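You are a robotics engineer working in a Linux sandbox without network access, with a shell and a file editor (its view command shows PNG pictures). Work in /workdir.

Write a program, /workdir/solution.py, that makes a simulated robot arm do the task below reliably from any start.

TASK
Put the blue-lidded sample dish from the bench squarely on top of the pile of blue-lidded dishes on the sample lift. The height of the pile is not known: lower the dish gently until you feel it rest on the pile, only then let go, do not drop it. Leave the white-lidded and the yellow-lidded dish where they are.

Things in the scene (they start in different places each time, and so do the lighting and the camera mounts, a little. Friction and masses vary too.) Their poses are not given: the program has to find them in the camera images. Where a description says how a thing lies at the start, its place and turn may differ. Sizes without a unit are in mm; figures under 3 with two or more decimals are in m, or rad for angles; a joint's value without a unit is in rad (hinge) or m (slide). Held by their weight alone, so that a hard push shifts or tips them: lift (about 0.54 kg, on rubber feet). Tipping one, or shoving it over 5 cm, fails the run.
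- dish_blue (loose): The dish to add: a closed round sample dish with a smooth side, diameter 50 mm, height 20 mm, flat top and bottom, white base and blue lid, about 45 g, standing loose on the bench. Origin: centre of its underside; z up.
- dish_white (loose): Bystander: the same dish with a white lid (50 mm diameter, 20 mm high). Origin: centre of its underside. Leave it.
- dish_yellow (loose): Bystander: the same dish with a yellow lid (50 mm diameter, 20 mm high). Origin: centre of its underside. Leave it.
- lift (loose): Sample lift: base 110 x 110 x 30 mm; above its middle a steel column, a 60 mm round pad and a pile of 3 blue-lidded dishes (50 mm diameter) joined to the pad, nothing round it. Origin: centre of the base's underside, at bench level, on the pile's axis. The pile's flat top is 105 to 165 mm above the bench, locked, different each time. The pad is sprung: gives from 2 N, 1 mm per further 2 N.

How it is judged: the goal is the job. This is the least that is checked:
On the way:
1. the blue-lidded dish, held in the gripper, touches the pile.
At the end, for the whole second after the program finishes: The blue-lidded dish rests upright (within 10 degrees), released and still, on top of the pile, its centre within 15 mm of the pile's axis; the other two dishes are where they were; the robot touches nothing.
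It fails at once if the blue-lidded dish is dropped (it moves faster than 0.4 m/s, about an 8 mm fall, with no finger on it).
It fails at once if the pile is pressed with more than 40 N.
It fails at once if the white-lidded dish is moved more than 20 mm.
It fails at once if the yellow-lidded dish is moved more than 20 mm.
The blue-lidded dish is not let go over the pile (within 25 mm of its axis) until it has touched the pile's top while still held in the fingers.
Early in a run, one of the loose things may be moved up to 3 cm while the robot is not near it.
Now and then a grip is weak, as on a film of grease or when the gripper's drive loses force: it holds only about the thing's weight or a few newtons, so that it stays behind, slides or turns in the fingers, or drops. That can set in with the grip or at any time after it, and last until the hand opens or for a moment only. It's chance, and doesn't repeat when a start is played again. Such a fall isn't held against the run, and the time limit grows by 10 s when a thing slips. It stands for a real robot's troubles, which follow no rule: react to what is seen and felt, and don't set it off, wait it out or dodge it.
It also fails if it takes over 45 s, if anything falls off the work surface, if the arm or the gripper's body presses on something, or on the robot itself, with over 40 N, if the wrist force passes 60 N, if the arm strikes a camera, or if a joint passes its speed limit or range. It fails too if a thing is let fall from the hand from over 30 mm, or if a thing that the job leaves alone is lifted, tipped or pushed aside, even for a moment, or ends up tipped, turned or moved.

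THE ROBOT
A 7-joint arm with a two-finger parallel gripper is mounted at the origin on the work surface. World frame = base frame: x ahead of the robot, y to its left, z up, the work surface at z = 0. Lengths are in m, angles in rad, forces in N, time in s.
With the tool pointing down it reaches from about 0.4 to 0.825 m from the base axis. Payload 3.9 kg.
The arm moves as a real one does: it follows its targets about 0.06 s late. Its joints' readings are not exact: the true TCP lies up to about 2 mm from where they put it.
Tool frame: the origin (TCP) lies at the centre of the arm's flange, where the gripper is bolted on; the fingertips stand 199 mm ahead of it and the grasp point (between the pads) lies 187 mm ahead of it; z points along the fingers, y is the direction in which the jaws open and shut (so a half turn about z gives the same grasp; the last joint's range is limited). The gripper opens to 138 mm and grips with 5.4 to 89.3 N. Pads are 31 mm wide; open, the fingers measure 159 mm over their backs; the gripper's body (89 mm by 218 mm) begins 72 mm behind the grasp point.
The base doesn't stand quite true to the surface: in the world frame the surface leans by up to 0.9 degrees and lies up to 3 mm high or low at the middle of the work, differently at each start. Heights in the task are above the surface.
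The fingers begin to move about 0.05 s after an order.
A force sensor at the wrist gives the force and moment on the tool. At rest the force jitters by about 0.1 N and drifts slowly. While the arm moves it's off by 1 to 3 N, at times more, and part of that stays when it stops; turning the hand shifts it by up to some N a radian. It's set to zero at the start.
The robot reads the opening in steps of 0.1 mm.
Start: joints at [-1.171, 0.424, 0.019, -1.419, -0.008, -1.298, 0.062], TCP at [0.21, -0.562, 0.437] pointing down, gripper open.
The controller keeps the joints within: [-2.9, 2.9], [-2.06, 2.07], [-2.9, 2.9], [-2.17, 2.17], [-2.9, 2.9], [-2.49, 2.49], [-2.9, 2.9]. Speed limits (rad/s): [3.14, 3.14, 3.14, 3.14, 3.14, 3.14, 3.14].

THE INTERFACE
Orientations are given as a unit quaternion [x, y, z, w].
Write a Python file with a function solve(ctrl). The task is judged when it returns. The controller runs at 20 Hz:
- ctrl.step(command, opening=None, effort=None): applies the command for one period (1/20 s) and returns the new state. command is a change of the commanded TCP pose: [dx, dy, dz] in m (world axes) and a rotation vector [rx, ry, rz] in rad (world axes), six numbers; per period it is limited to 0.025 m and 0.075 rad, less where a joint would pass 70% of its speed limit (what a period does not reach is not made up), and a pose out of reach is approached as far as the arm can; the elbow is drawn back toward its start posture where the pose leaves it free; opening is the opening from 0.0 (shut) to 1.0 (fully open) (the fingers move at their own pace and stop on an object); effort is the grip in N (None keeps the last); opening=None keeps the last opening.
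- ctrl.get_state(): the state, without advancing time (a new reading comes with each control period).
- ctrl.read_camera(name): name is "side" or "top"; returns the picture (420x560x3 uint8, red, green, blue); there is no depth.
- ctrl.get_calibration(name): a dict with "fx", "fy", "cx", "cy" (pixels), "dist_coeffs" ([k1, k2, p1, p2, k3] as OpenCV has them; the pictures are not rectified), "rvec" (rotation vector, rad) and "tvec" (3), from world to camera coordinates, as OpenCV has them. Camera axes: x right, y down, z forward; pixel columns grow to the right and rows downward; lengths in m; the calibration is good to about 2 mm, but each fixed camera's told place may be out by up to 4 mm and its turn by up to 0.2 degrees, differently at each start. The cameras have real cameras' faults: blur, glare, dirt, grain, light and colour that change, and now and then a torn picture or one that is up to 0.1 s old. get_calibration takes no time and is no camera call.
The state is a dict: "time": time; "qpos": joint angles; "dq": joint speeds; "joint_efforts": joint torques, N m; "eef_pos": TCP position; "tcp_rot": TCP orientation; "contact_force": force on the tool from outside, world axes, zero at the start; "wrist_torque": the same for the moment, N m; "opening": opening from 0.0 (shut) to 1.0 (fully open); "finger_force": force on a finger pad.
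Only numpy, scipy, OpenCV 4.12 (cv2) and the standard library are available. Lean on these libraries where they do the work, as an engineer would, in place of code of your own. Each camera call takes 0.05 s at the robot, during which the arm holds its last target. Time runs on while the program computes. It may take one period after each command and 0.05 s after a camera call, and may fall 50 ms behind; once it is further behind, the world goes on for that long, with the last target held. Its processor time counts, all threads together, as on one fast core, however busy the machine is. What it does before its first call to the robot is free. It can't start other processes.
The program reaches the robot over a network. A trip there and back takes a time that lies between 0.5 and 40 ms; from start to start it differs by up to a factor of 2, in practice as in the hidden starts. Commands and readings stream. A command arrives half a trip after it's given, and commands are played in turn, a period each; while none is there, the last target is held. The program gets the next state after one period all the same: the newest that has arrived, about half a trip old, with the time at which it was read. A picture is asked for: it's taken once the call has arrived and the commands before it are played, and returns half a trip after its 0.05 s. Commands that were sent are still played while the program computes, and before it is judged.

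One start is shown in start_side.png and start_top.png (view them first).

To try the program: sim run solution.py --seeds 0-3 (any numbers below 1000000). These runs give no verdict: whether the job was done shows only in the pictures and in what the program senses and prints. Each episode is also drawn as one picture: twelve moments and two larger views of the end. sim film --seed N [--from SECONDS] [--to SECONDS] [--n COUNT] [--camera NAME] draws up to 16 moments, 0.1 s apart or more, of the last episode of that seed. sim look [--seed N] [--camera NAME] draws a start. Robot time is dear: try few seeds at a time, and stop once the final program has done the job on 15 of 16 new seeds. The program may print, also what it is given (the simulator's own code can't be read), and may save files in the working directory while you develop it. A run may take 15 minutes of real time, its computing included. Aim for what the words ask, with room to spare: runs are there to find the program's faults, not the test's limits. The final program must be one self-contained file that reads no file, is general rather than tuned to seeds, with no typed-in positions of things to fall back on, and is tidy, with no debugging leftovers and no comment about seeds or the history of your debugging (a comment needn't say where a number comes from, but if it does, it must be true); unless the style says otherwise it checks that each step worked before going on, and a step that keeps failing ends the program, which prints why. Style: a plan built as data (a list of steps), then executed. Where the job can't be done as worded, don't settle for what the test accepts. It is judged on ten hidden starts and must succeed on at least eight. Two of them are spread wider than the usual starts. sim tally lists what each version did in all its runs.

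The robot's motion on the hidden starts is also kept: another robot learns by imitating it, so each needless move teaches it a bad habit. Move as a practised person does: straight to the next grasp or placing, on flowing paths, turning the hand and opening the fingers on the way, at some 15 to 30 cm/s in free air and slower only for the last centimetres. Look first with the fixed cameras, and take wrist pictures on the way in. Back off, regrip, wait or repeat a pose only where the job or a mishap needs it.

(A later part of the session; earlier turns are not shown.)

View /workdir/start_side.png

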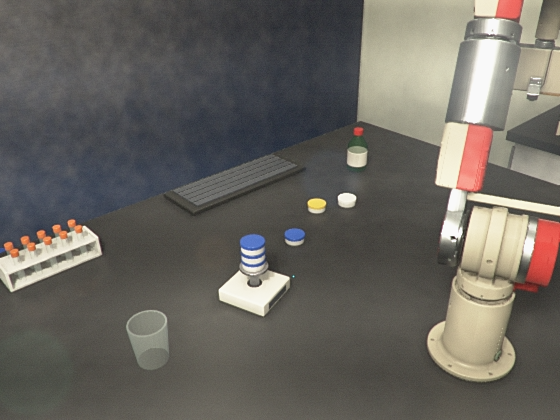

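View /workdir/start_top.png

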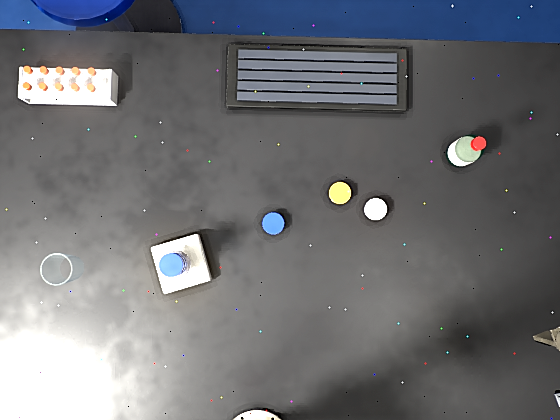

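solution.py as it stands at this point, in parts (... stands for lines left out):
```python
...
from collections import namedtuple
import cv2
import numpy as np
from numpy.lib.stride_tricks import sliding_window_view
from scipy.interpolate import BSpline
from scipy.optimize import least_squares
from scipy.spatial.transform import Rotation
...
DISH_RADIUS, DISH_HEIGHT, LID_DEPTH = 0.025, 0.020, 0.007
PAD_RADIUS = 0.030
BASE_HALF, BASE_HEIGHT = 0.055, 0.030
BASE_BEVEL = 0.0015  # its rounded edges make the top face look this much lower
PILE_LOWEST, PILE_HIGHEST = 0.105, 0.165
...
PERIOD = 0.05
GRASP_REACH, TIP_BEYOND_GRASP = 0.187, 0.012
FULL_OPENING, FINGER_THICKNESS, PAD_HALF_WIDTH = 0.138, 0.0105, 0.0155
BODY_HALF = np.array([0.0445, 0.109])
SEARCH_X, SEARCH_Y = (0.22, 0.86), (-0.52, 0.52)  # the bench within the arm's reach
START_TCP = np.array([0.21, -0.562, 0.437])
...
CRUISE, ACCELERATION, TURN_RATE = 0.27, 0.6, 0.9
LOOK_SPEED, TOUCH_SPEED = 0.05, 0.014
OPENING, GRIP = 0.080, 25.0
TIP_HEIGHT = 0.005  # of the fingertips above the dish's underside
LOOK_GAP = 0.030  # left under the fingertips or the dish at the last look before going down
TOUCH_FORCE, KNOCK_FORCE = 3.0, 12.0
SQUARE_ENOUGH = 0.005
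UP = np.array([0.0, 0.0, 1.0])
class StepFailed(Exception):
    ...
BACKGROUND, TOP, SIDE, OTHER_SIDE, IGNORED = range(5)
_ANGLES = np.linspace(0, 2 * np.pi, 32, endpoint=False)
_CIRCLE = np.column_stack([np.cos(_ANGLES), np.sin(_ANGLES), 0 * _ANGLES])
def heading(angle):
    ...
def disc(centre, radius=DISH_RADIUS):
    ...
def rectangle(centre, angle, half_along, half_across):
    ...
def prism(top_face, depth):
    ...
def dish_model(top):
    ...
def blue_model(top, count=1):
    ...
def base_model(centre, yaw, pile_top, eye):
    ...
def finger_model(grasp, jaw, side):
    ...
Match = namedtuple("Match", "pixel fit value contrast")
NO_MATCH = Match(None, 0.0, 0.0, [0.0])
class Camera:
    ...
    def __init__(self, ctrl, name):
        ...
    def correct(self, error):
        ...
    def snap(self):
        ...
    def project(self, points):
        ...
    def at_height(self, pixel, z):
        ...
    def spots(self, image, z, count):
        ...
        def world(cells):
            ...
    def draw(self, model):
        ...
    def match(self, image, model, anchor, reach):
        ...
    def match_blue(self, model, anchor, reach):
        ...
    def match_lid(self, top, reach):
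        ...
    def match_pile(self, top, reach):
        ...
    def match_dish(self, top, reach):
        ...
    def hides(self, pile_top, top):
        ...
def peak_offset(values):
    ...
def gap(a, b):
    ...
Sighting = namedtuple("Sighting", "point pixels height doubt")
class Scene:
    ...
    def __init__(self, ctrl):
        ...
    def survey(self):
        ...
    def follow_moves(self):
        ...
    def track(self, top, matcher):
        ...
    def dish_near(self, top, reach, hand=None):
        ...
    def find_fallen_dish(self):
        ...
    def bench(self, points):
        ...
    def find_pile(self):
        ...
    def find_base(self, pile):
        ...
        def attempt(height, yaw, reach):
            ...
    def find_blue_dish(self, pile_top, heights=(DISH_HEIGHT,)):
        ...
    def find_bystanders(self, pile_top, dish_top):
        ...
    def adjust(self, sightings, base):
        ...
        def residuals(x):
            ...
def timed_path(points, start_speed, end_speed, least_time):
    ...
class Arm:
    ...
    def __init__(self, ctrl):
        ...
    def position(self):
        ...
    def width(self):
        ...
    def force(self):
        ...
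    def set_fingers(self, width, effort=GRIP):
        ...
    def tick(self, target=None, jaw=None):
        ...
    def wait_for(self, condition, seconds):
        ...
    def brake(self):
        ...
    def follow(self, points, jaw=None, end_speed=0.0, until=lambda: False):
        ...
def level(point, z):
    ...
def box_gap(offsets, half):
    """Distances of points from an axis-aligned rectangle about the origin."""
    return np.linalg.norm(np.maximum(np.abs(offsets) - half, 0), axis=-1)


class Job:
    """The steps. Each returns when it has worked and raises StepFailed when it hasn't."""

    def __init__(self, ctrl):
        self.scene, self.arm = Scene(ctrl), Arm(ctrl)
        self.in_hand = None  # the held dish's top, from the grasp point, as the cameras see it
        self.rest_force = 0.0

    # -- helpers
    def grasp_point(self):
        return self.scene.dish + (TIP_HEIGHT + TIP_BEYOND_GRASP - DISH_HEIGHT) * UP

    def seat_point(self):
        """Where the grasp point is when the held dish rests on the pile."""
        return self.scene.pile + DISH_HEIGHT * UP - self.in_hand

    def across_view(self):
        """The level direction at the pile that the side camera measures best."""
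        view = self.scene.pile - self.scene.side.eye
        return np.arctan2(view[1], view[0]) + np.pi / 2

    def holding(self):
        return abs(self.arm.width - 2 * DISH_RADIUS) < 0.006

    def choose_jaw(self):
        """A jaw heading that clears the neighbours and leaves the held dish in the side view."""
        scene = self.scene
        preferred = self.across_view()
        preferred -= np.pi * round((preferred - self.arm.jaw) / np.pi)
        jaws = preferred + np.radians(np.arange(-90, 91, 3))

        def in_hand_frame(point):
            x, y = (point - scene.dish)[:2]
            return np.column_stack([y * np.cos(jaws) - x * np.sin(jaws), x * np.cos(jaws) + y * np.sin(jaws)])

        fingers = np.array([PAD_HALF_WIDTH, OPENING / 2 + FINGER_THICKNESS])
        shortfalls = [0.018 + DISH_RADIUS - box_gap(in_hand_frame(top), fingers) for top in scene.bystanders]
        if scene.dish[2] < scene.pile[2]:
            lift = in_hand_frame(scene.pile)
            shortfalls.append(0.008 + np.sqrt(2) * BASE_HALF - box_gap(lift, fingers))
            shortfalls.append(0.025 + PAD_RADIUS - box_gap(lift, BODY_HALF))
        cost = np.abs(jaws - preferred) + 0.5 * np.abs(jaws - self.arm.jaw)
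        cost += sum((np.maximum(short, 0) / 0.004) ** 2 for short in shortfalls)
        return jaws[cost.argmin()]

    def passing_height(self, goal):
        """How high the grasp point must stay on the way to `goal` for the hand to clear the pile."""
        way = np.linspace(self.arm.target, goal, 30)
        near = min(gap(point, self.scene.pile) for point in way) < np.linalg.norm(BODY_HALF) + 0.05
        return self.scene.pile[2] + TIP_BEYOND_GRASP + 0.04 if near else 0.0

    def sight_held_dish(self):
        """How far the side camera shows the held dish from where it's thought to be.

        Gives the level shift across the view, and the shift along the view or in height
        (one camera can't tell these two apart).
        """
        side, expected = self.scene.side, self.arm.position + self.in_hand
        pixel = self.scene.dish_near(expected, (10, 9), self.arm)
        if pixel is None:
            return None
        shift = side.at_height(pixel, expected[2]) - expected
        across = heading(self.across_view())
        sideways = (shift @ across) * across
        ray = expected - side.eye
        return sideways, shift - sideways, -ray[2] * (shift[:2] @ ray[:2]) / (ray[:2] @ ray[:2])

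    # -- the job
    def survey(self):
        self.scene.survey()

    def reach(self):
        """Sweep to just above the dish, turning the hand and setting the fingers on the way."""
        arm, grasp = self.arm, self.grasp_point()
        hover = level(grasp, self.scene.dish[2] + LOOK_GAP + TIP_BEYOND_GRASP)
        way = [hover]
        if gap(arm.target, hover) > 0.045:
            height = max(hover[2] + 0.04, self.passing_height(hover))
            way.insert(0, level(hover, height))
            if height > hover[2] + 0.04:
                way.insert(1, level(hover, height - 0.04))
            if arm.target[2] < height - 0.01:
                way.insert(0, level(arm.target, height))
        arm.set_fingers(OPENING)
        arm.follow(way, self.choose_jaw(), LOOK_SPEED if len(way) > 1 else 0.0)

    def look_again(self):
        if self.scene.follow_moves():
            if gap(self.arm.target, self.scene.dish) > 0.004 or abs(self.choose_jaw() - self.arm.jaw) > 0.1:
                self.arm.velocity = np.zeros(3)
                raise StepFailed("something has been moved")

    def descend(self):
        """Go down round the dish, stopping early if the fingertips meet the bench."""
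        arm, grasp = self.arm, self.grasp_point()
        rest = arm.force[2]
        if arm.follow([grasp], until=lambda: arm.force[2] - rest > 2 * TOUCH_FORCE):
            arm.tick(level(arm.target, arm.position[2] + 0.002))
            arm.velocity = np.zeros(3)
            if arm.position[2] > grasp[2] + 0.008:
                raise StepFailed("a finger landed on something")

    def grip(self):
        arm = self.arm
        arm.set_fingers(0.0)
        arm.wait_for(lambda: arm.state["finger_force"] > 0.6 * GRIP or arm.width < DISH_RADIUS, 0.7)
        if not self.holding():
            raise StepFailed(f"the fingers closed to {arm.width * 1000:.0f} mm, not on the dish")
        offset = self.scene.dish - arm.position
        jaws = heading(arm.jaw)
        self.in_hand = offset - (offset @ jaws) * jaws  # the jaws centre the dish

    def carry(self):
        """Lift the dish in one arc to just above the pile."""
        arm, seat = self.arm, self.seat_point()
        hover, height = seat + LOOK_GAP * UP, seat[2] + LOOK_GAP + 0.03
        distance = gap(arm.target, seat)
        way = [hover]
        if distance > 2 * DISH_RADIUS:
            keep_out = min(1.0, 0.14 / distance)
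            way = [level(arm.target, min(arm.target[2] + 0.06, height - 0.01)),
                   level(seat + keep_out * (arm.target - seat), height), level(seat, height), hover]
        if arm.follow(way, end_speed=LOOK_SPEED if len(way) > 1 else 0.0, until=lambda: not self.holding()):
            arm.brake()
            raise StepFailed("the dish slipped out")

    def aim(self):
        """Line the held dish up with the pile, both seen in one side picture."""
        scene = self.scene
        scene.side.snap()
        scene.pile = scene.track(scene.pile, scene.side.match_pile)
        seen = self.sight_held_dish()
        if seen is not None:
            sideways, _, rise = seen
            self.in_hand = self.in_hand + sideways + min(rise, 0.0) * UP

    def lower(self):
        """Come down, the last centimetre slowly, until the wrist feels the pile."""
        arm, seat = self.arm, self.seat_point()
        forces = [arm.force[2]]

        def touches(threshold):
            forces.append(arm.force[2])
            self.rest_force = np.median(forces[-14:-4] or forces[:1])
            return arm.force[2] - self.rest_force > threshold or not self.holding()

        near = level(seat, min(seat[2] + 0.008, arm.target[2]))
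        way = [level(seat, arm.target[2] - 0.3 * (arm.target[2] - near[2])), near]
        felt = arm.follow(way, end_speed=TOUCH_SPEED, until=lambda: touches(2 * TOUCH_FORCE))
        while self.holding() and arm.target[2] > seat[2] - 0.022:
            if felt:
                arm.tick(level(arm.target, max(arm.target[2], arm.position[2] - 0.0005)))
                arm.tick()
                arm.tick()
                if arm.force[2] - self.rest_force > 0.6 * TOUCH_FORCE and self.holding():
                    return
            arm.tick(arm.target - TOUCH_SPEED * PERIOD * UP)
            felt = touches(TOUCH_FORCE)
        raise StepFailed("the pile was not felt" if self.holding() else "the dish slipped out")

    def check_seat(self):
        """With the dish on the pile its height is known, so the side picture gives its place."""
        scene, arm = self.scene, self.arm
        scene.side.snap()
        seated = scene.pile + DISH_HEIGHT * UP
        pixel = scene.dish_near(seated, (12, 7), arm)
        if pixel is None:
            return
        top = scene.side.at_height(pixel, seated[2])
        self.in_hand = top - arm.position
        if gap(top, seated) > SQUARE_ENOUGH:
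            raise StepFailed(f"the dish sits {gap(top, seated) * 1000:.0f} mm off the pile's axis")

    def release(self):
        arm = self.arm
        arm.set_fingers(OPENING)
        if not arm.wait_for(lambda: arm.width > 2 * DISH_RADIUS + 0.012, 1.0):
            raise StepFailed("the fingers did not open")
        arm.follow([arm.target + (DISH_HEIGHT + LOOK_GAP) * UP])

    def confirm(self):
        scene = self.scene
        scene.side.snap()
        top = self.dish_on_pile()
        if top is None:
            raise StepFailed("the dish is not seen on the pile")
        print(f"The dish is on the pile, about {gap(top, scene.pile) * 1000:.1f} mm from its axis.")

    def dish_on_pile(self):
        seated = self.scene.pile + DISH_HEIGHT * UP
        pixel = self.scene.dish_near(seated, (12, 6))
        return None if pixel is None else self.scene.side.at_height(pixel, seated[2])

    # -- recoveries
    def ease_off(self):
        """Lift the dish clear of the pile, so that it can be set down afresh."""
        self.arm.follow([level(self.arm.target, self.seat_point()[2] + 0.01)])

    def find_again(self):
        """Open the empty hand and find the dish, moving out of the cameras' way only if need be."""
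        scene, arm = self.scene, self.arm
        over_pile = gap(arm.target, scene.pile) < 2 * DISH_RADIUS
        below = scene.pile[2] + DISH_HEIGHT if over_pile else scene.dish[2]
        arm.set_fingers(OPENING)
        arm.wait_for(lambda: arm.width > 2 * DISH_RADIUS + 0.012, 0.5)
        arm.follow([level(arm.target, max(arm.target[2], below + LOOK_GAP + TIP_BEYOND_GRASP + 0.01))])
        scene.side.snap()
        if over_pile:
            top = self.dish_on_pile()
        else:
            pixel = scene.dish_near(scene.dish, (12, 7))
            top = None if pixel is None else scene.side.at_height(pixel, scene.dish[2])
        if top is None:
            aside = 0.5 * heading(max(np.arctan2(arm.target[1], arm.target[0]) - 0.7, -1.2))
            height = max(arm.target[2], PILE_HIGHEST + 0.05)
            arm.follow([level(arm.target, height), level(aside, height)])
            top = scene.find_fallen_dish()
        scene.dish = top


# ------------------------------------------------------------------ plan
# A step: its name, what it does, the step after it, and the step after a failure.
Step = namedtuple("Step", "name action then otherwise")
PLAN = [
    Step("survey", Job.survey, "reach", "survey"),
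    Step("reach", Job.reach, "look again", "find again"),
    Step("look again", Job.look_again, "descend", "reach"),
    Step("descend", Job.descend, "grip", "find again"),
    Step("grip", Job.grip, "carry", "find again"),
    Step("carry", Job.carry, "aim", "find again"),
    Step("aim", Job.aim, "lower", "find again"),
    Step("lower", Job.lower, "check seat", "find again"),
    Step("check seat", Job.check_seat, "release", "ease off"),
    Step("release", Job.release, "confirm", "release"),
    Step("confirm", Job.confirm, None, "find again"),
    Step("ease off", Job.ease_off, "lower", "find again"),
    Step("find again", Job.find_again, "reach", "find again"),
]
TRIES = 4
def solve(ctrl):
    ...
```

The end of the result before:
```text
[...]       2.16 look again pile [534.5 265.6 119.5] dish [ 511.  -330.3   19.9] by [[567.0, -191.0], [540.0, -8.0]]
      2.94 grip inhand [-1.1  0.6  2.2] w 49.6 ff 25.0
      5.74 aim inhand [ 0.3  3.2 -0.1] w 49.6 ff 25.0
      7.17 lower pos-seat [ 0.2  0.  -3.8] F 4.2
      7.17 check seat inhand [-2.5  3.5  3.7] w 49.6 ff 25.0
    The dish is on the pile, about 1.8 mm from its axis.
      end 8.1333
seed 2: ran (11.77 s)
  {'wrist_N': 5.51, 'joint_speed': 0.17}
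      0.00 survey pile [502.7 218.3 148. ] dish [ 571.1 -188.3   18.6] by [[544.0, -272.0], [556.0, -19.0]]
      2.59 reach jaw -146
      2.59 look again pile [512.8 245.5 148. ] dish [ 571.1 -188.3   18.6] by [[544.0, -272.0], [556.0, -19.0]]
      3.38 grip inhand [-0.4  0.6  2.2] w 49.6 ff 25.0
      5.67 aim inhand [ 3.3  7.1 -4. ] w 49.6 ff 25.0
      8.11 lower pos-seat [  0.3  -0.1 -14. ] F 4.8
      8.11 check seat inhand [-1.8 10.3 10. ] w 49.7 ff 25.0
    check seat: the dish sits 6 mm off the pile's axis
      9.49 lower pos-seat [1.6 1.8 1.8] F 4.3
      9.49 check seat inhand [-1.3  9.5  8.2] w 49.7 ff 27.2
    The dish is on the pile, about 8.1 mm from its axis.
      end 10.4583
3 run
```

```bash
cd /workdir; cat > crop.py <<'E'
import pickle,sys,cv2,numpy as np,solution as V
rows=[]
for s in sys.argv[1:]:
    L=pickle.load(open(f'data/r{s}.pkl','rb'))
    class C: get_calibration=staticmethod(lambda n:L['cal'][n])
    c=V.Camera(C,'side');ev=L['ev'][-1];u,v=c.project(ev[2]).astype(int)
    row=[]
    for st,n,im in [i for i in L['ims'] if i[1]=='side' and i[0] in('aim','check seat','confirm')][-3:]:
        im=cv2.copyMakeBorder(im,50,50,50,50,0)
        t=cv2.resize(im[v+5:v+85,u+15:u+85],None,fx=4,fy=4,interpolation=cv2.INTER_CUBIC);cv2.putText(t,s+' '+st,(3,14),0,.5,(255,255,0));row.append(t)
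    while len(row)<3: row.append(np.zeros((320,280,3),np.uint8))
    rows.append(np.hstack(row))
if len(rows)%2: rows.append(rows[0]*0)
cv2.imwrite('v.png',np.vstack([np.hstack(rows[i:i+2]) for i in range(0,len(rows),2)])[...,::-1])
E
cat > tr.py <<'E'
import pickle,sys,numpy as np,solution as V
from scipy.spatial.transform import Rotation as R
np.set_printoptions(precision=1,suppress=True,linewidth=200)
L=pickle.load(open(f'data/r{sys.argv[1]}.pkl','rb'));t0,t1=map(float,sys.argv[2:4])
p=V.START_TCP-V.GRASP_REACH*V.UP
for n,c,s in L['log']:
    p=p+c[:3];g=s['eef_pos']+R.from_quat(s['tcp_rot']).apply([0,0,.187])
    if t0<=s['time']<=t1: print('%.2f %-8s'%(s['time'],n),'v%4.0f'%(np.linalg.norm(c[:3])*2e4),p*1e3,(g-p)*1e3,s['contact_force'],s['wrist_torque']*100,'%.1f %.1f'%(s['opening']*138,s['finger_force']))
E
python3 crop.py 0 1 2; python3 tr.py 2 2.2 10; ls pics
```

View /workdir/v.png

```text
2.24 reach    v 267 [ 542.  -218.4   92.1] [-19.5  -8.8  10.3] [-0.7  0.1 -0.9] [ 1.5 -1.8 -1.4] 80.0 0.0
2.29 reach    v 243 [ 549.6 -210.6   86.7] [-18.3  -7.9  10.4] [ 0.7  0.2 -1.7] [ 2.7 -0.3 -0.4] 80.0 0.0
2.34 reach    v 213 [ 556.1 -203.9   81.5] [-16.1  -6.2  10. ] [ 0.1  0.5 -1.3] [ 5.3 -1.  -1.4] 80.0 0.0
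2.39 reach    v 184 [ 561.5 -198.3   76.6] [-12.8  -4.2   9.4] [ 0.6  0.7 -2.3] [  6.5 -17.2  -1.1] 80.0 0.0
2.44 reach    v 154 [ 565.7 -193.8   72. ] [-10.6  -2.1   9.1] [-0.4  0.7 -1.5] [10.9 -5.3 -0.1] 80.0 0.0
2.49 reach    v 124 [ 568.8 -190.6   67.7] [-8.1 -0.3  8.5] [-0.   0.6 -1.5] [ 9.3 -4.8 -0.9] 80.0 0.0
2.54 reach    v  94 [ 570.6 -188.8   63.8] [-5.   1.7  7.8] [ 0.6  0.5 -1.2] [ 7.5 -6.9 -0.7] 80.0 0.0
2.59 reach    v  64 [ 571.1 -188.3   60.6] [-1.9  4.2  6.6] [ 0.7  0.9 -1.2] [ 7.4 -7.5 -1.1] 80.0 0.0
2.73 descend  v  82 [ 571.1 -188.3   56.6] [-0.7  4.1  3.7] [-0.1 -0.1 -2.6] [-1.7  3.5 -0.3] 80.0 0.0
2.77 descend  v 113 [ 571.1 -188.3   50.9] [-1.4  2.3  9.3] [-0.4  0.   1.2] [-2.4  3.3 -0.6] 80.0 0.0
2.83 descend  v 145 [ 571.1 -188.3   43.7] [-0.7  1.  12.8] [-2.2  0.2 -1. ] [ 5.1 10.8 -1.1] 80.0 0.0
2.88 descend  v 167 [ 571.1 -188.3   35.3] [ 1.9 -0.5 15.7] [-0.8  0.2 -1.2] [2.1 4.2 0.1] 80.0 0.0
2.92 descend  v 142 [ 571.1 -188.3   28.3] [ 5.1 -1.9 16.2] [-0.3  0.3  0.1] [-1.4 -0.5 -1.1] 80.0 0.0
2.98 descend  v 110 [ 571.1 -188.3   22.7] [ 6.7 -2.3 13.5] [ 1.4 -0.8 -0.9] [-0.4 -9.8 -0.5] 80.0 0.0
3.02 descend  v  79 [ 571.1 -188.3   18.8] [ 4.6 -1.8  9.8] [-0.1 -0.2 -2.3] [3.8 0.7 0.3] 80.0 0.0
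3.08 descend  v  47 [ 571.1 -188.3   16.4] [ 2.1 -1.5  6.4] [-0.4 -0.  -2.5] [ 3.6  2.9 -0.8] 80.0 0.0
3.12 descend  v  16 [ 571.1 -188.3   15.6] [ 0.3 -1.3  3.3] [-0.9 -0.  -2.5] [ 3.2  9.  -0.3] 80.0 0.0
3.17 grip     v   0 [ 571.1 -188.3   15.6] [ 0.3 -1.2  1.1] [-0.  -0.4 -2.3] [ 1.   0.2 -1.8] 80.0 0.0
3.23 grip     v   0 [ 571.1 -188.3   15.6] [ 0.5 -0.9  0.7] [-0.1 -0.3 -1.6] [ 2.4  0.2 -1.9] 78.9 0.0
3.27 grip     v   0 [ 571.1 -188.3   15.6] [ 0.8 -0.8  0.8] [-0.1 -0.2 -1.1] [ 1.8  0.5 -1. ] 70.7 0.0
3.33 grip     v   0 [ 571.1 -188.3   15.6] [ 0.7 -0.7  0.8] [ 0.1 -0.6 -1. ] [-2.6  1.8 -1.1] 59.0 0.1
3.38 grip     v   0 [ 571.1 -188.3   15.6] [ 0.5 -0.6  0.8] [ 0.  -0.3 -1.6] [ 1.3 -0.7 -0.9] 49.6 25.0
3.42 carry    v  27 [ 571.1 -188.2   17. ] [ 0.6 -0.4 -0.6] [ 0.1 -0.2 -1.6] [ 2.2  1.  -0.6] 49.6 25.0
3.48 carry    v  36 [ 571.1 -188.2   18.8] [ 0.5 -0.3 -2.4] [-0.1 -0.1 -1.6] [ 2.1  1.1 -0.1] 49.6 25.0
3.52 carry    v  75 [ 571.  -187.8   22.5] [ 0.3 -0.5 -6.1] [ 0.2 -0.3 -1.5] [-0.   0.4 -0.8] 49.6 25.0
3.58 carry    v 106 [ 570.9 -186.8   27.8] [  0.   -1.1 -11.3] [ 0.2 -0.3 -2. ] [-1.2  1.5 -1.8] 49.6 25.0
3.62 carry    v 138 [ 570.6 -184.8   34.3] [ -1.1  -2.2 -16.2] [ 0.5 -0.9 -3.3] [ 0.8 -5.  -1.4] 49.6 25.0
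3.67 carry    v 168 [ 570.2 -181.5   42. ] [ -3.6  -4.1 -19. ] [-0.9 -1.2 -2.6] [0.4 3.  0. ] 49.6 25.0
3.73 carry    v 198 [ 569.5 -176.6   50.6] [ -5.   -7.6 -20.5] [-1.1 -0.8 -2.8] [1.4 3.  0.5] 49.6 25.0
3.77 carry    v 229 [ 568.7 -169.9   59.9] [ -5.1 -12.8 -20.7] [-1.1  0.5 -2.4] [-0.2  1.3 -0.5] 49.6 25.0
3.83 carry    v 259 [ 567.5 -161.4   69.6] [ -4.  -19.7 -20.1] [-0.5 -1.1 -1.7] [-9.7  2.1  0.9] 49.6 25.0
3.88 carry    v 272 [ 566.2 -151.8   79.1] [ -2.7 -25.3 -18.6] [-0.5 -1.2 -0. ] [-12.7   0.4  -1.9] 49.6 25.0
3.92 carry    v 272 [ 564.9 -141.5   88. ] [ -2.2 -28.1 -16.8] [-0.5 -1.2 -1.1] [-13.    5.9  -1.5] 49.6 25.0
3.98 carry    v 272 [ 563.4 -130.9   96.4] [ -0.8 -28.4 -14.6] [-0.5 -0.7 -1.4] [-11.1   4.6  -0.3] 49.6 25.0
4.03 carry    v 272 [ 562.  -120.   104.4] [  1.5 -26.9 -12.7] [ 0.3 -1.5 -1.8] [-8.5  4.6 -0.1] 49.6 25.0
4.08 carry    v 272 [ 560.5 -108.7  112. ] [  4.7 -23.7 -11.3] [ 1.5  1.1 -1.5] [17.6 -0.3  1. ] 49.6 25.0
4.12 carry    v 272 [559.  -97.3 119.3] [  7.4 -21.3 -10.4] [-0.1 -0.8 -1. ] [-1.3 -7.8 -0.5] 49.6 25.0
4.17 carry    v 272 [557.4 -85.8 126.3] [  8.  -18.2  -9.7] [-2.3 -0.4 -0.9] [-8.1  4.6  1.3] 49.6 25.0
4.22 carry    v 272 [555.8 -74.  133. ] [  7.9 -17.2  -9.3] [ 0.1  1.8 -1.7] [15.6 -0.6 -0.3] 49.6 25.0
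4.28 carry    v 272 [554.3 -62.2 139.6] [  7.4 -19.5  -8.9] [ 0.1 -0.9 -1.1] [-8.5  3.   0.6] 49.6 25.0
4.33 carry    v 272 [552.7 -50.3 145.9] [  7.  -21.2  -8.5] [ 0.5 -1.1 -1.7] [-4.9  3.9 -0.2] 49.6 25.0
4.38 carry    v 272 [551.1 -38.2 152.1] [  6.8 -22.3  -8.1] [-1.3 -0.8 -1.6] [-2.8  2.3  0.1] 49.6 25.0
4.42 carry    v 272 [549.4 -26.2 158.2] [  6.7 -22.9  -7.8] [-0.9 -0.4 -1.9] [-0.4  0.9 -0.3] 49.6 25.0
4.47 carry    v 272 [547.8 -14.  164.2] [  6.5 -23.3  -7.7] [-0.9  0.4 -0.7] [ 0.3 -1.3 -0.9] 49.6 25.0
4.53 carry    v 272 [546.2  -1.8 170. ] [  5.7 -23.3  -7.9] [-1.4 -0.1 -0.7] [ 0.8 -0.  -1.7] 49.6 25.0
4.58 carry    v 272 [544.6  10.4 175.7] [  4.8 -22.9  -8.4] [ 0.2  0.1 -1.4] [ 0.5  0.6 -1. ] 49.6 25.0
4.62 carry    v 272 [542.9  22.7 181.3] [  3.4 -22.3  -9.1] [-0.3 -1.1 -0.7] [ 1.  -0.1  0.2] 49.6 25.0
4.67 carry    v 272 [541.3  35.1 186.8] [  1.8 -21.8  -9.9] [-0.5  0.6 -1.3] [7.8 1.8 0.5] 49.6 25.0
4.72 carry    v 272 [539.6  47.6 192. ] [  0.5 -22.5 -10.1] [ 0.1 -0.6 -1.4] [-0.6  3.5  0.2] 49.6 25.0
4.78 carry    v 272 [537.9  60.1 197.1] [ -0.1 -22.9  -9.8] [ 0.5 -0.5 -1.9] [-0.5  2.3 -1.3] 49.6 25.0
4.83 carry    v 272 [536.2  72.7 201.9] [ -0.1 -22.8  -9.5] [ 0.1  0.7 -1.9] [ 1.2 -0.2 -0.2] 49.6 25.0
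4.88 carry    v 272 [534.5  85.4 206.5] [  0.1 -22.8  -9.1] [ 0.5 -0.4 -1.3] [ 1.5  0.1 -0.4] 49.6 25.0
4.92 carry    v 272 [532.8  98.2 210.8] [  0.2 -22.8  -8.6] [-0.9 -0.7 -2. ] [ 1.7  0.2 -0.2] 49.6 25.0
4.97 carry    v 272 [531.1 111.1 214.8] [  0.3 -22.8  -8.1] [-0.7 -0.6 -2.8] [ 1.4  0.8 -0.3] 49.6 25.0
5.03 carry    v 272 [529.3 124.2 218.3] [  0.3 -22.8  -7.4] [-0.5 -0.2 -2.2] [ 4.1  0.4 -0.6] 49.6 25.0
5.08 carry    v 272 [527.6 137.3 221.3] [  0.3 -23.   -6.7] [ 0.1 -0.2 -2.4] [1.8 0.4 0.2] 49.6 25.0
5.12 carry    v 272 [525.8 150.6 223.7] [  0.4 -23.3  -5.6] [-0.1 -1.2 -1.9] [ 0.9  0.2 -1.4] 49.6 25.0
5.17 carry    v 272 [524.  164.  225.3] [  0.5 -23.6  -4.3] [-0.2 -0.8 -2.3] [ 0.3 -0.6 -0.9] 49.6 25.0
5.22 carry    v 272 [522.2 177.5 225.7] [  0.7 -23.7  -2.1] [ 0.2 -0.3 -2.7] [ 0.4 -0.1 -0.4] 49.6 25.0
5.28 carry    v 272 [520.4 191.  225.3] [  1.  -23.8   1.2] [ 0.5  0.1 -1.1] [ 1.1 -0.6 -0.8] 49.6 25.0
5.33 carry    v 270 [518.6 204.4 224.1] [  1.1 -23.6   4.4] [ 0.2  0.2 -0.8] [-0.1  2.  -0.6] 49.6 25.0
5.38 carry    v 246 [517.  216.4 221.9] [  1.1 -22.1   6.5] [-0.5  0.7 -1.6] [ 2.2 -0.5 -0.5] 49.6 25.0
5.42 carry    v 216 [515.7 226.6 218.6] [  0.6 -19.1   8.3] [-0.7  1.3 -1.2] [7.6 3.7 0.5] 49.6 25.0
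5.47 carry    v 185 [514.6 234.7 214.3] [ -0.1 -15.3  10.3] [-0.4  0.8 -1. ] [12.7  3.3 -0.2] 49.6 25.0
5.53 carry    v 155 [513.8 240.3 209.1] [ -0.9 -11.2  12. ] [-1.7  1.3 -1. ] [13.8  4.7 -0.7] 49.6 25.0
5.58 carry    v 126 [513.4 243.5 203.7] [-1.3 -6.8 13.1] [-1.7  1.9 -1.4] [12.4  9.  -0.5] 49.6 25.0
5.62 carry    v  96 [513.2 244.7 199. ] [-0.5 -2.2 13.3] [-1.   1.1 -1.7] [10.  10.  -0.3] 49.6 25.0
5.67 carry    v  66 [513.2 244.9 195.7] [ 1.6  1.9 12.2] [ 0.3  0.7 -1.3] [9.9 1.9 0.7] 49.6 25.0
5.81 lower    v  81 [511.7 242.2 193.2] [1.9 5.6 5.4] [-0.3  0.  -3.2] [ 0.4  3.4 -0.3] 49.6 25.0
5.86 lower    v 106 [510.2 239.7 188.7] [3.8 6.9 9.1] [-0.5 -0.4  0.5] [ 4.7  2.1 -1.6] 49.6 25.0
5.91 lower    v  89 [509.6 238.7 184.4] [3.8 5.5 9.7] [ 1.4  0.6 -0.2] [ 18.1 -12.8  -1.6] 49.6 25.0
5.96 lower    v  59 [509.5 238.5 181.4] [1.3 1.2 7.4] [-1.  -0.1 -3.3] [-0.8  0.6 -0.5] 49.6 25.0
6.01 lower    v  29 [509.5 238.4 180. ] [-1.  -2.5  4.7] [-2.1 -1.8 -3. ] [-13.2  16.3  -1.4] 49.6 25.0
6.06 lower    v  14 [509.5 238.4 179.3] [ 0.1 -3.5  2.4] [-0.5 -0.3 -2.1] [ 1.4  0.7 -0.8] 49.6 25.0
6.11 lower    v  14 [509.5 238.4 178.6] [ 1.8 -3.8  1.8] [-0.1 -0.2 -2.2] [ 1.8 -0.3 -0.7] 49.6 25.0
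6.16 lower    v  14 [509.5 238.4 177.9] [ 3.3 -3.9  2. ] [ 0.1 -0.1 -1.5] [ 1.7 -0.9 -0.1] 49.6 25.0
6.21 lower    v  14 [509.5 238.4 177.2] [ 3.9 -3.9  2. ] [ 0.4 -0.  -1.4] [ 2.2 -4.7 -1. ] 49.6 25.0
6.26 lower    v  14 [509.5 238.4 176.5] [ 3.3 -4.1  1.9] [ 0.3 -1.6 -1.6] [-7.9 -1.8  0.4] 49.6 25.0
6.31 lower    v  14 [509.5 238.4 175.8] [ 2.4 -3.3  1.7] [-0.2 -0.2 -1.9] [ 0.4  3.  -0.4] 49.6 25.0
6.36 lower    v  14 [509.5 238.4 175.1] [ 1.7 -2.1  1.7] [-0.3  0.  -1.8] [ 1.4 -0.3 -0.2] 49.6 25.0
6.41 lower    v  14 [509.5 238.4 174.4] [ 1.1 -0.9  1.6] [-0.2 -0.4 -1.8] [ 1.9  0.8 -0.7] 49.6 25.0
6.46 lower    v  14 [509.5 238.4 173.7] [0.4 0.4 1.6] [-0.1 -0.  -1.5] [ 1.1  0.8 -1.1] 49.6 25.0
6.51 lower    v  14 [509.5 238.4 173. ] [-0.4  1.8  1.5] [-0.2 -0.4 -1.6] [ 1.2  1.  -1. ] 49.6 25.0
6.56 lower    v  14 [509.5 238.4 172.3] [-1.1  3.2  1.5] [ 0.3 -0.4 -1.9] [ 2.  -0.1 -0.6] 49.6 25.0
6.61 lower    v  14 [509.5 238.4 171.6] [-1.9  4.7  1.4] [-1.4  1.5 -2.1] [21.6 10.8  0.8] 49.6 25.0
6.66 lower    v  14 [509.5 238.4 170.9] [-1.5  4.3  1.4] [-0.8  0.3 -2. ] [ 7.2  4.6 -0.7] 49.6 25.0
6.71 lower    v  14 [509.5 238.4 170.2] [-0.8  2.8  1.4] [ 0.6 -0.4 -2.1] [-1.1 -2.2 -1.5] 49.6 25.0
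6.76 lower    v  14 [509.5 238.4 169.5] [-0.5  1.8  1.4] [ 0.4 -0.3 -1.7] [-0.9 -0.2 -1.7] 49.6 25.0
6.81 lower    v  14 [509.5 238.4 168.8] [-0.3  1.3  1.4] [ 0.5 -0.2 -1.5] [ 0.2  0.7 -1. ] 49.6 25.0
6.86 lower    v  14 [509.5 238.4 168.1] [-0.2  1.   1.4] [ 0.1 -0.1 -1.5] [ 1.1  1.1 -1. ] 49.6 25.0
6.91 lower    v  14 [509.5 238.4 167.4] [-0.1  0.7  1.4] [-0.2 -0.1 -1.4] [ 1.4  0.8 -1.2] 49.6 25.0
6.96 lower    v  14 [509.5 238.4 166.7] [-0.   0.6  1.4] [-0.  -0.  -1.6] [ 1.1  0.6 -0.1] 49.6 25.0
7.01 lower    v  14 [509.5 238.4 166. ] [-0.   0.5  1.4] [-0.  -0.  -1.6] [ 2.2  1.  -0.6] 49.6 25.0
7.06 lower    v  14 [509.5 238.4 165.3] [0.1 0.3 1.4] [-0.1 -0.1 -1.6] [ 1.9  0.5 -1.1] 49.6 25.0
7.11 lower    v  14 [509.5 238.4 164.6] [0.1 0.2 1.8] [-0.5  0.1  1.1] [ 7.8  8.2 -1.6] 49.6 25.0
7.16 lower    v  14 [509.5 238.4 163.9] [0.2 0.2 2. ] [-0.5  0.1  1.6] [ 6.7  7.7 -0.3] 49.6 25.0
7.21 lower    v  31 [509.5 238.4 165.4] [ 0.2  0.1 -0.3] [-0.5  0.1  1.2] [ 6.5  4.5 -0.1] 49.6 25.0
7.26 lower    v   0 [509.5 238.4 165.4] [ 0.3  0.  -0.6] [-0.4  0.   0.3] [ 6.4  2.5 -1. ] 49.6 25.0
7.31 lower    v   0 [509.5 238.4 165.4] [ 0.3  0.  -0.3] [-0.3 -0.  -0.2] [ 2.3 -0.2 -2.1] 49.6 25.0
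7.36 lower    v  14 [509.5 238.4 164.7] [0.3 0.  0.2] [-0.4  0.2  0.5] [ 7.5  3.7 -0.2] 49.6 25.0
7.41 lower    v  14 [509.5 238.4 164. ] [0.3 0.  1.1] [-0.4  0.1  0.1] [ 3.6  0.6 -0.5] 49.6 25.0
7.46 lower    v  14 [509.5 238.4 163.3] [ 0.3 -0.   1.4] [0.2 0.4 1.3] [13.6 -9.1 -1.7] 49.6 25.0
7.51 lower    v  14 [509.5 238.4 162.6] [ 0.2 -0.1  1.6] [0.3 0.3 1. ] [ 12.  -12.6  -0.7] 49.6 25.0
7.56 lower    v  14 [509.5 238.4 161.9] [ 0.2 -0.1  1.8] [-0.2 -0.   1.4] [ 5.7 -1.  -1.3] 49.6 25.0
7.61 lower    v  14 [509.5 238.4 161.2] [ 0.3 -0.1  1.9] [-0.4 -0.2  1.4] [ 1.9  3.1 -0.5] 49.6 25.0
7.66 lower    v  14 [509.5 238.4 160.5] [ 0.3 -0.2  2.1] [-0.3 -0.2  1.6] [ 2.3  4.8 -0.7] 49.7 25.0
7.71 lower    v  14 [509.5 238.4 159.8] [ 0.3 -0.2  2. ] [-0.4 -0.3  0.9] [ 3.7 -1.5 -0.3] 49.7 25.0
7.76 lower    v  14 [509.5 238.4 159.1] [ 0.3 -0.2  1.8] [-0.5 -0.2  0.8] [ 4.1 -3.  -1.6] 49.7 25.0
7.81 lower    v  14 [509.5 238.4 158.4] [ 0.3 -0.1  1.7] [-0.5 -0.3  1.2] [ 3.1 -1.9 -1.2] 49.7 25.0
7.86 lower    v  14 [509.5 238.4 157.7] [ 0.3 -0.1  1.7] [-0.8 -0.4  2.4] [ 2.2  0.8 -0.8] 49.7 25.0
7.91 lower    v  14 [509.5 238.4 157. ] [ 0.3 -0.1  1.9] [-0.8 -0.5  3.4] [ 2.6  2.  -1.2] 49.7 25.0
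7.96 lower    v  14 [509.5 238.4 156.3] [ 0.3 -0.1  2.1] [-0.7 -0.4  4.5] [ 4.2  2.8 -1.8] 49.7 25.0
8.01 lower    v  32 [509.5 238.4 157.9] [ 0.3 -0.1 -0. ] [-0.6 -0.3  5.7] [ 4.9  3.7 -0.1] 49.7 25.0
8.06 lower    v   0 [509.5 238.4 157.9] [ 0.3 -0.1 -0.2] [-0.3 -0.3  5.3] [ 4.9 -1.9 -2.6] 49.7 25.0
8.11 lower    v   0 [509.5 238.4 157.9] [ 0.3 -0.1  0.1] [-0.4 -0.3  6. ] [ 3.4  2.4 -0.7] 49.7 25.0
8.24 ease off v  16 [509.5 238.4 158.7] [ 0.3 -0.1 -0.8] [-0.5 -0.3  5.5] [ 1.   0.6 -1.8] 49.7 25.0
8.29 ease off v  48 [509.5 238.4 161.2] [ 0.3 -0.1 -3.3] [-0.3 -0.2  5.1] [ 4.2 -2.3 -0.6] 49.7 25.0
8.34 ease off v  72 [509.5 238.4 164.8] [ 0.3 -0.1 -6.8] [0.6 0.1 5.1] [ 16.5 -27.8  -1.1] 49.7 25.0
8.39 ease off v  48 [509.5 238.4 167.2] [-0.5 -0.4 -8.9] [2.2 0.8 3.9] [ 26.1 -44.9  -0.3] 49.7 25.0
8.44 ease off v  16 [509.5 238.4 168. ] [-1.5 -0.8 -8.6] [2.7 0.5 1.4] [ 35.5 -57.2  -1.5] 49.7 24.8
8.49 lower    v  14 [510.  238.1 167.9] [-2.6 -0.6 -6.8] [ 2.1  0.1 -0.4] [ 11.1 -19.    0.9] 49.7 25.0
8.54 lower    v  40 [511.7 237.  167.6] [-5.5 -0.1 -6.2] [ 0.2  0.5 -1.5] [13.7 -8.  -0.6] 49.7 25.0
8.59 lower    v  52 [513.8 235.7 166.9] [-7.2  0.9 -4.9] [-0.4 -0.3 -3. ] [ 2.2  4.6 -0.5] 49.7 25.0
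8.64 lower    v  25 [514.5 235.2 166. ] [-6.6  0.8 -2.5] [-0.3 -0.2 -1.8] [ 6.   6.8 -1. ] 49.7 25.0
8.69 lower    v  14 [514.5 235.2 165.3] [-3.9 -0.1 -0.4] [ 0.3 -0.8 -1.2] [-3.5 -2.6 -0.4] 49.7 25.0
8.74 lower    v  14 [514.5 235.2 164.6] [-1.6 -0.8  0.9] [ 1.1  0.1 -1.4] [ 3.  -7.2 -1.2] 49.7 25.0
8.79 lower    v  14 [514.5 235.2 163.9] [-1.1 -1.8  1.6] [-0.2 -0.5 -1.4] [-0.4  2.6  0.1] 49.7 25.0
8.84 lower    v  14 [514.5 235.2 163.2] [-0.7 -2.4  2.2] [-0.4 -0.6 -1.6] [-0.3  1.8 -0.8] 49.7 25.0
8.89 lower    v  14 [514.5 235.2 162.5] [ 0.1 -2.5  3. ] [ 0.  -0.2 -1.5] [-0.6 -0.8 -0.6] 49.7 25.0
8.94 lower    v  14 [514.5 235.2 161.8] [ 0.8 -2.2  3.5] [ 0.  -0.2 -1.3] [ 0.8 -1.9 -0.7] 49.7 25.0
8.99 lower    v  14 [514.5 235.2 161.1] [ 0.9 -1.7  3.4] [-0.5 -0.1 -1.6] [ 0.8  2.3 -0.8] 49.7 25.0
9.04 lower    v  14 [514.5 235.2 160.4] [ 1.2 -1.1  3.4] [-0.1 -0.3 -1.6] [ 1.   0.7 -0.5] 49.7 25.0
9.09 lower    v  14 [514.5 235.2 159.7] [ 1.4 -0.5  3.4] [-0.1 -0.3 -1.6] [ 0.6  0.8 -0.8] 49.7 25.0
9.14 lower    v  14 [514.5 235.2 159. ] [1.5 0.2 3.3] [ 0.  -0.5 -1.8] [ 0.7  2.  -0.3] 49.7 25.0
9.19 lower    v  14 [514.5 235.2 158.3] [1.6 1.  3.3] [ 0.1 -0.1 -1.9] [1.  0.3 0.5] 49.7 25.0
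9.24 lower    v  14 [514.5 235.2 157.6] [1.7 1.8 3.4] [-0.  -0.1 -1.9] [ 1.5  0.2 -0.5] 49.7 25.0
9.29 lower    v  14 [514.5 235.2 156.9] [1.5 2.2 3.8] [ 0.3 -0.4  0.7] [-9.7  2.4  0.7] 49.7 26.1
9.34 lower    v  14 [514.5 235.2 156.2] [1.6 2.  4.2] [0.1 0.1 1.8] [ 0.3  8.4 -0.6] 49.7 26.5
9.39 lower    v  73 [514.5 235.2 159.9] [ 1.6  2.  -0.2] [ 0.2 -0.   2.9] [ 0.6  8.6 -0.8] 49.7 27.1
9.44 lower    v   0 [514.5 235.2 159.9] [ 1.6  1.9 -0.4] [0.4 0.2 2.4] [ 3.8  7.8 -0.9] 49.7 27.3
9.49 lower    v   0 [514.5 235.2 159.9] [ 1.6  1.8 -0.1] [0.  0.1 2.8] [ 7.5  5.7 -0.7] 49.7 27.2
9.62 release  v   0 [514.5 235.2 159.9] [ 1.7  1.6 -0.1] [-0.2  0.3  2.9] [11.5  9.  -1.7] 49.7 27.3
9.68 release  v   0 [514.5 235.2 159.9] [ 1.9  1.7 -0.3] [0.8 1.5 1.9] [ 37.9 -20.3  -5.1] 50.7 1.9
9.72 release  v   0 [514.5 235.2 159.9] [2.1 1.7 0. ] [2.3 0.9 1.2] [ 15.5 -21.3  -0.5] 58.9 0.2
9.78 release  v   0 [514.5 235.2 159.9] [-0.7 -0.2 -0.9] [-0.5 -0.8 -2.1] [ 0.3  4.7 -1. ] 70.4 0.0
9.82 release  v  14 [514.5 235.2 160.6] [-1.8 -1.3 -1.5] [-0.8 -1.  -2.2] [-4.   5.7 -0.9] 76.6 0.0
9.88 release  v  42 [514.5 235.2 162.6] [-0.6 -0.9 -3.3] [-0.2 -0.1 -0.6] [ 0.7 -0.1 -0.9] 78.9 0.0
9.93 release  v  69 [514.5 235.2 166.1] [ 0.5 -0.2 -7.1] [ 1.3  0.4 -2.2] [ 11.2 -17.   -2.2] 79.6 0.0
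9.97 release  v  97 [514.5 235.2 171. ] [ -1.6  -1.  -11.5] [ 0.3 -0.5 -1.2] [ 2.7 -2.3 -0.4] 79.8 0.0
film_29_2.png
film_32_0.png
film_32_1.png
film_32_2.png
look_1.png
look_10.png
look_11.png
look_12.png
look_13.png
look_14.png
look_15.png
look_16.png
look_17.png
look_18.png
look_19.png
look_2.png
look_20.png
look_21.png
look_22.png
look_23.png
look_24.png
look_25.png
look_26.png
look_27.png
look_28.png
look_29.png
look_3.png
look_30.png
look_31.png
look_32.png
look_33.png
look_34.png
look_35.png
look_36.png
look_37.png
look_38.png
look_39.png
look_4.png
look_40.png
look_41.png
look_5.png
look_6.png
look_7.png
look_8.png
look_9.png
```

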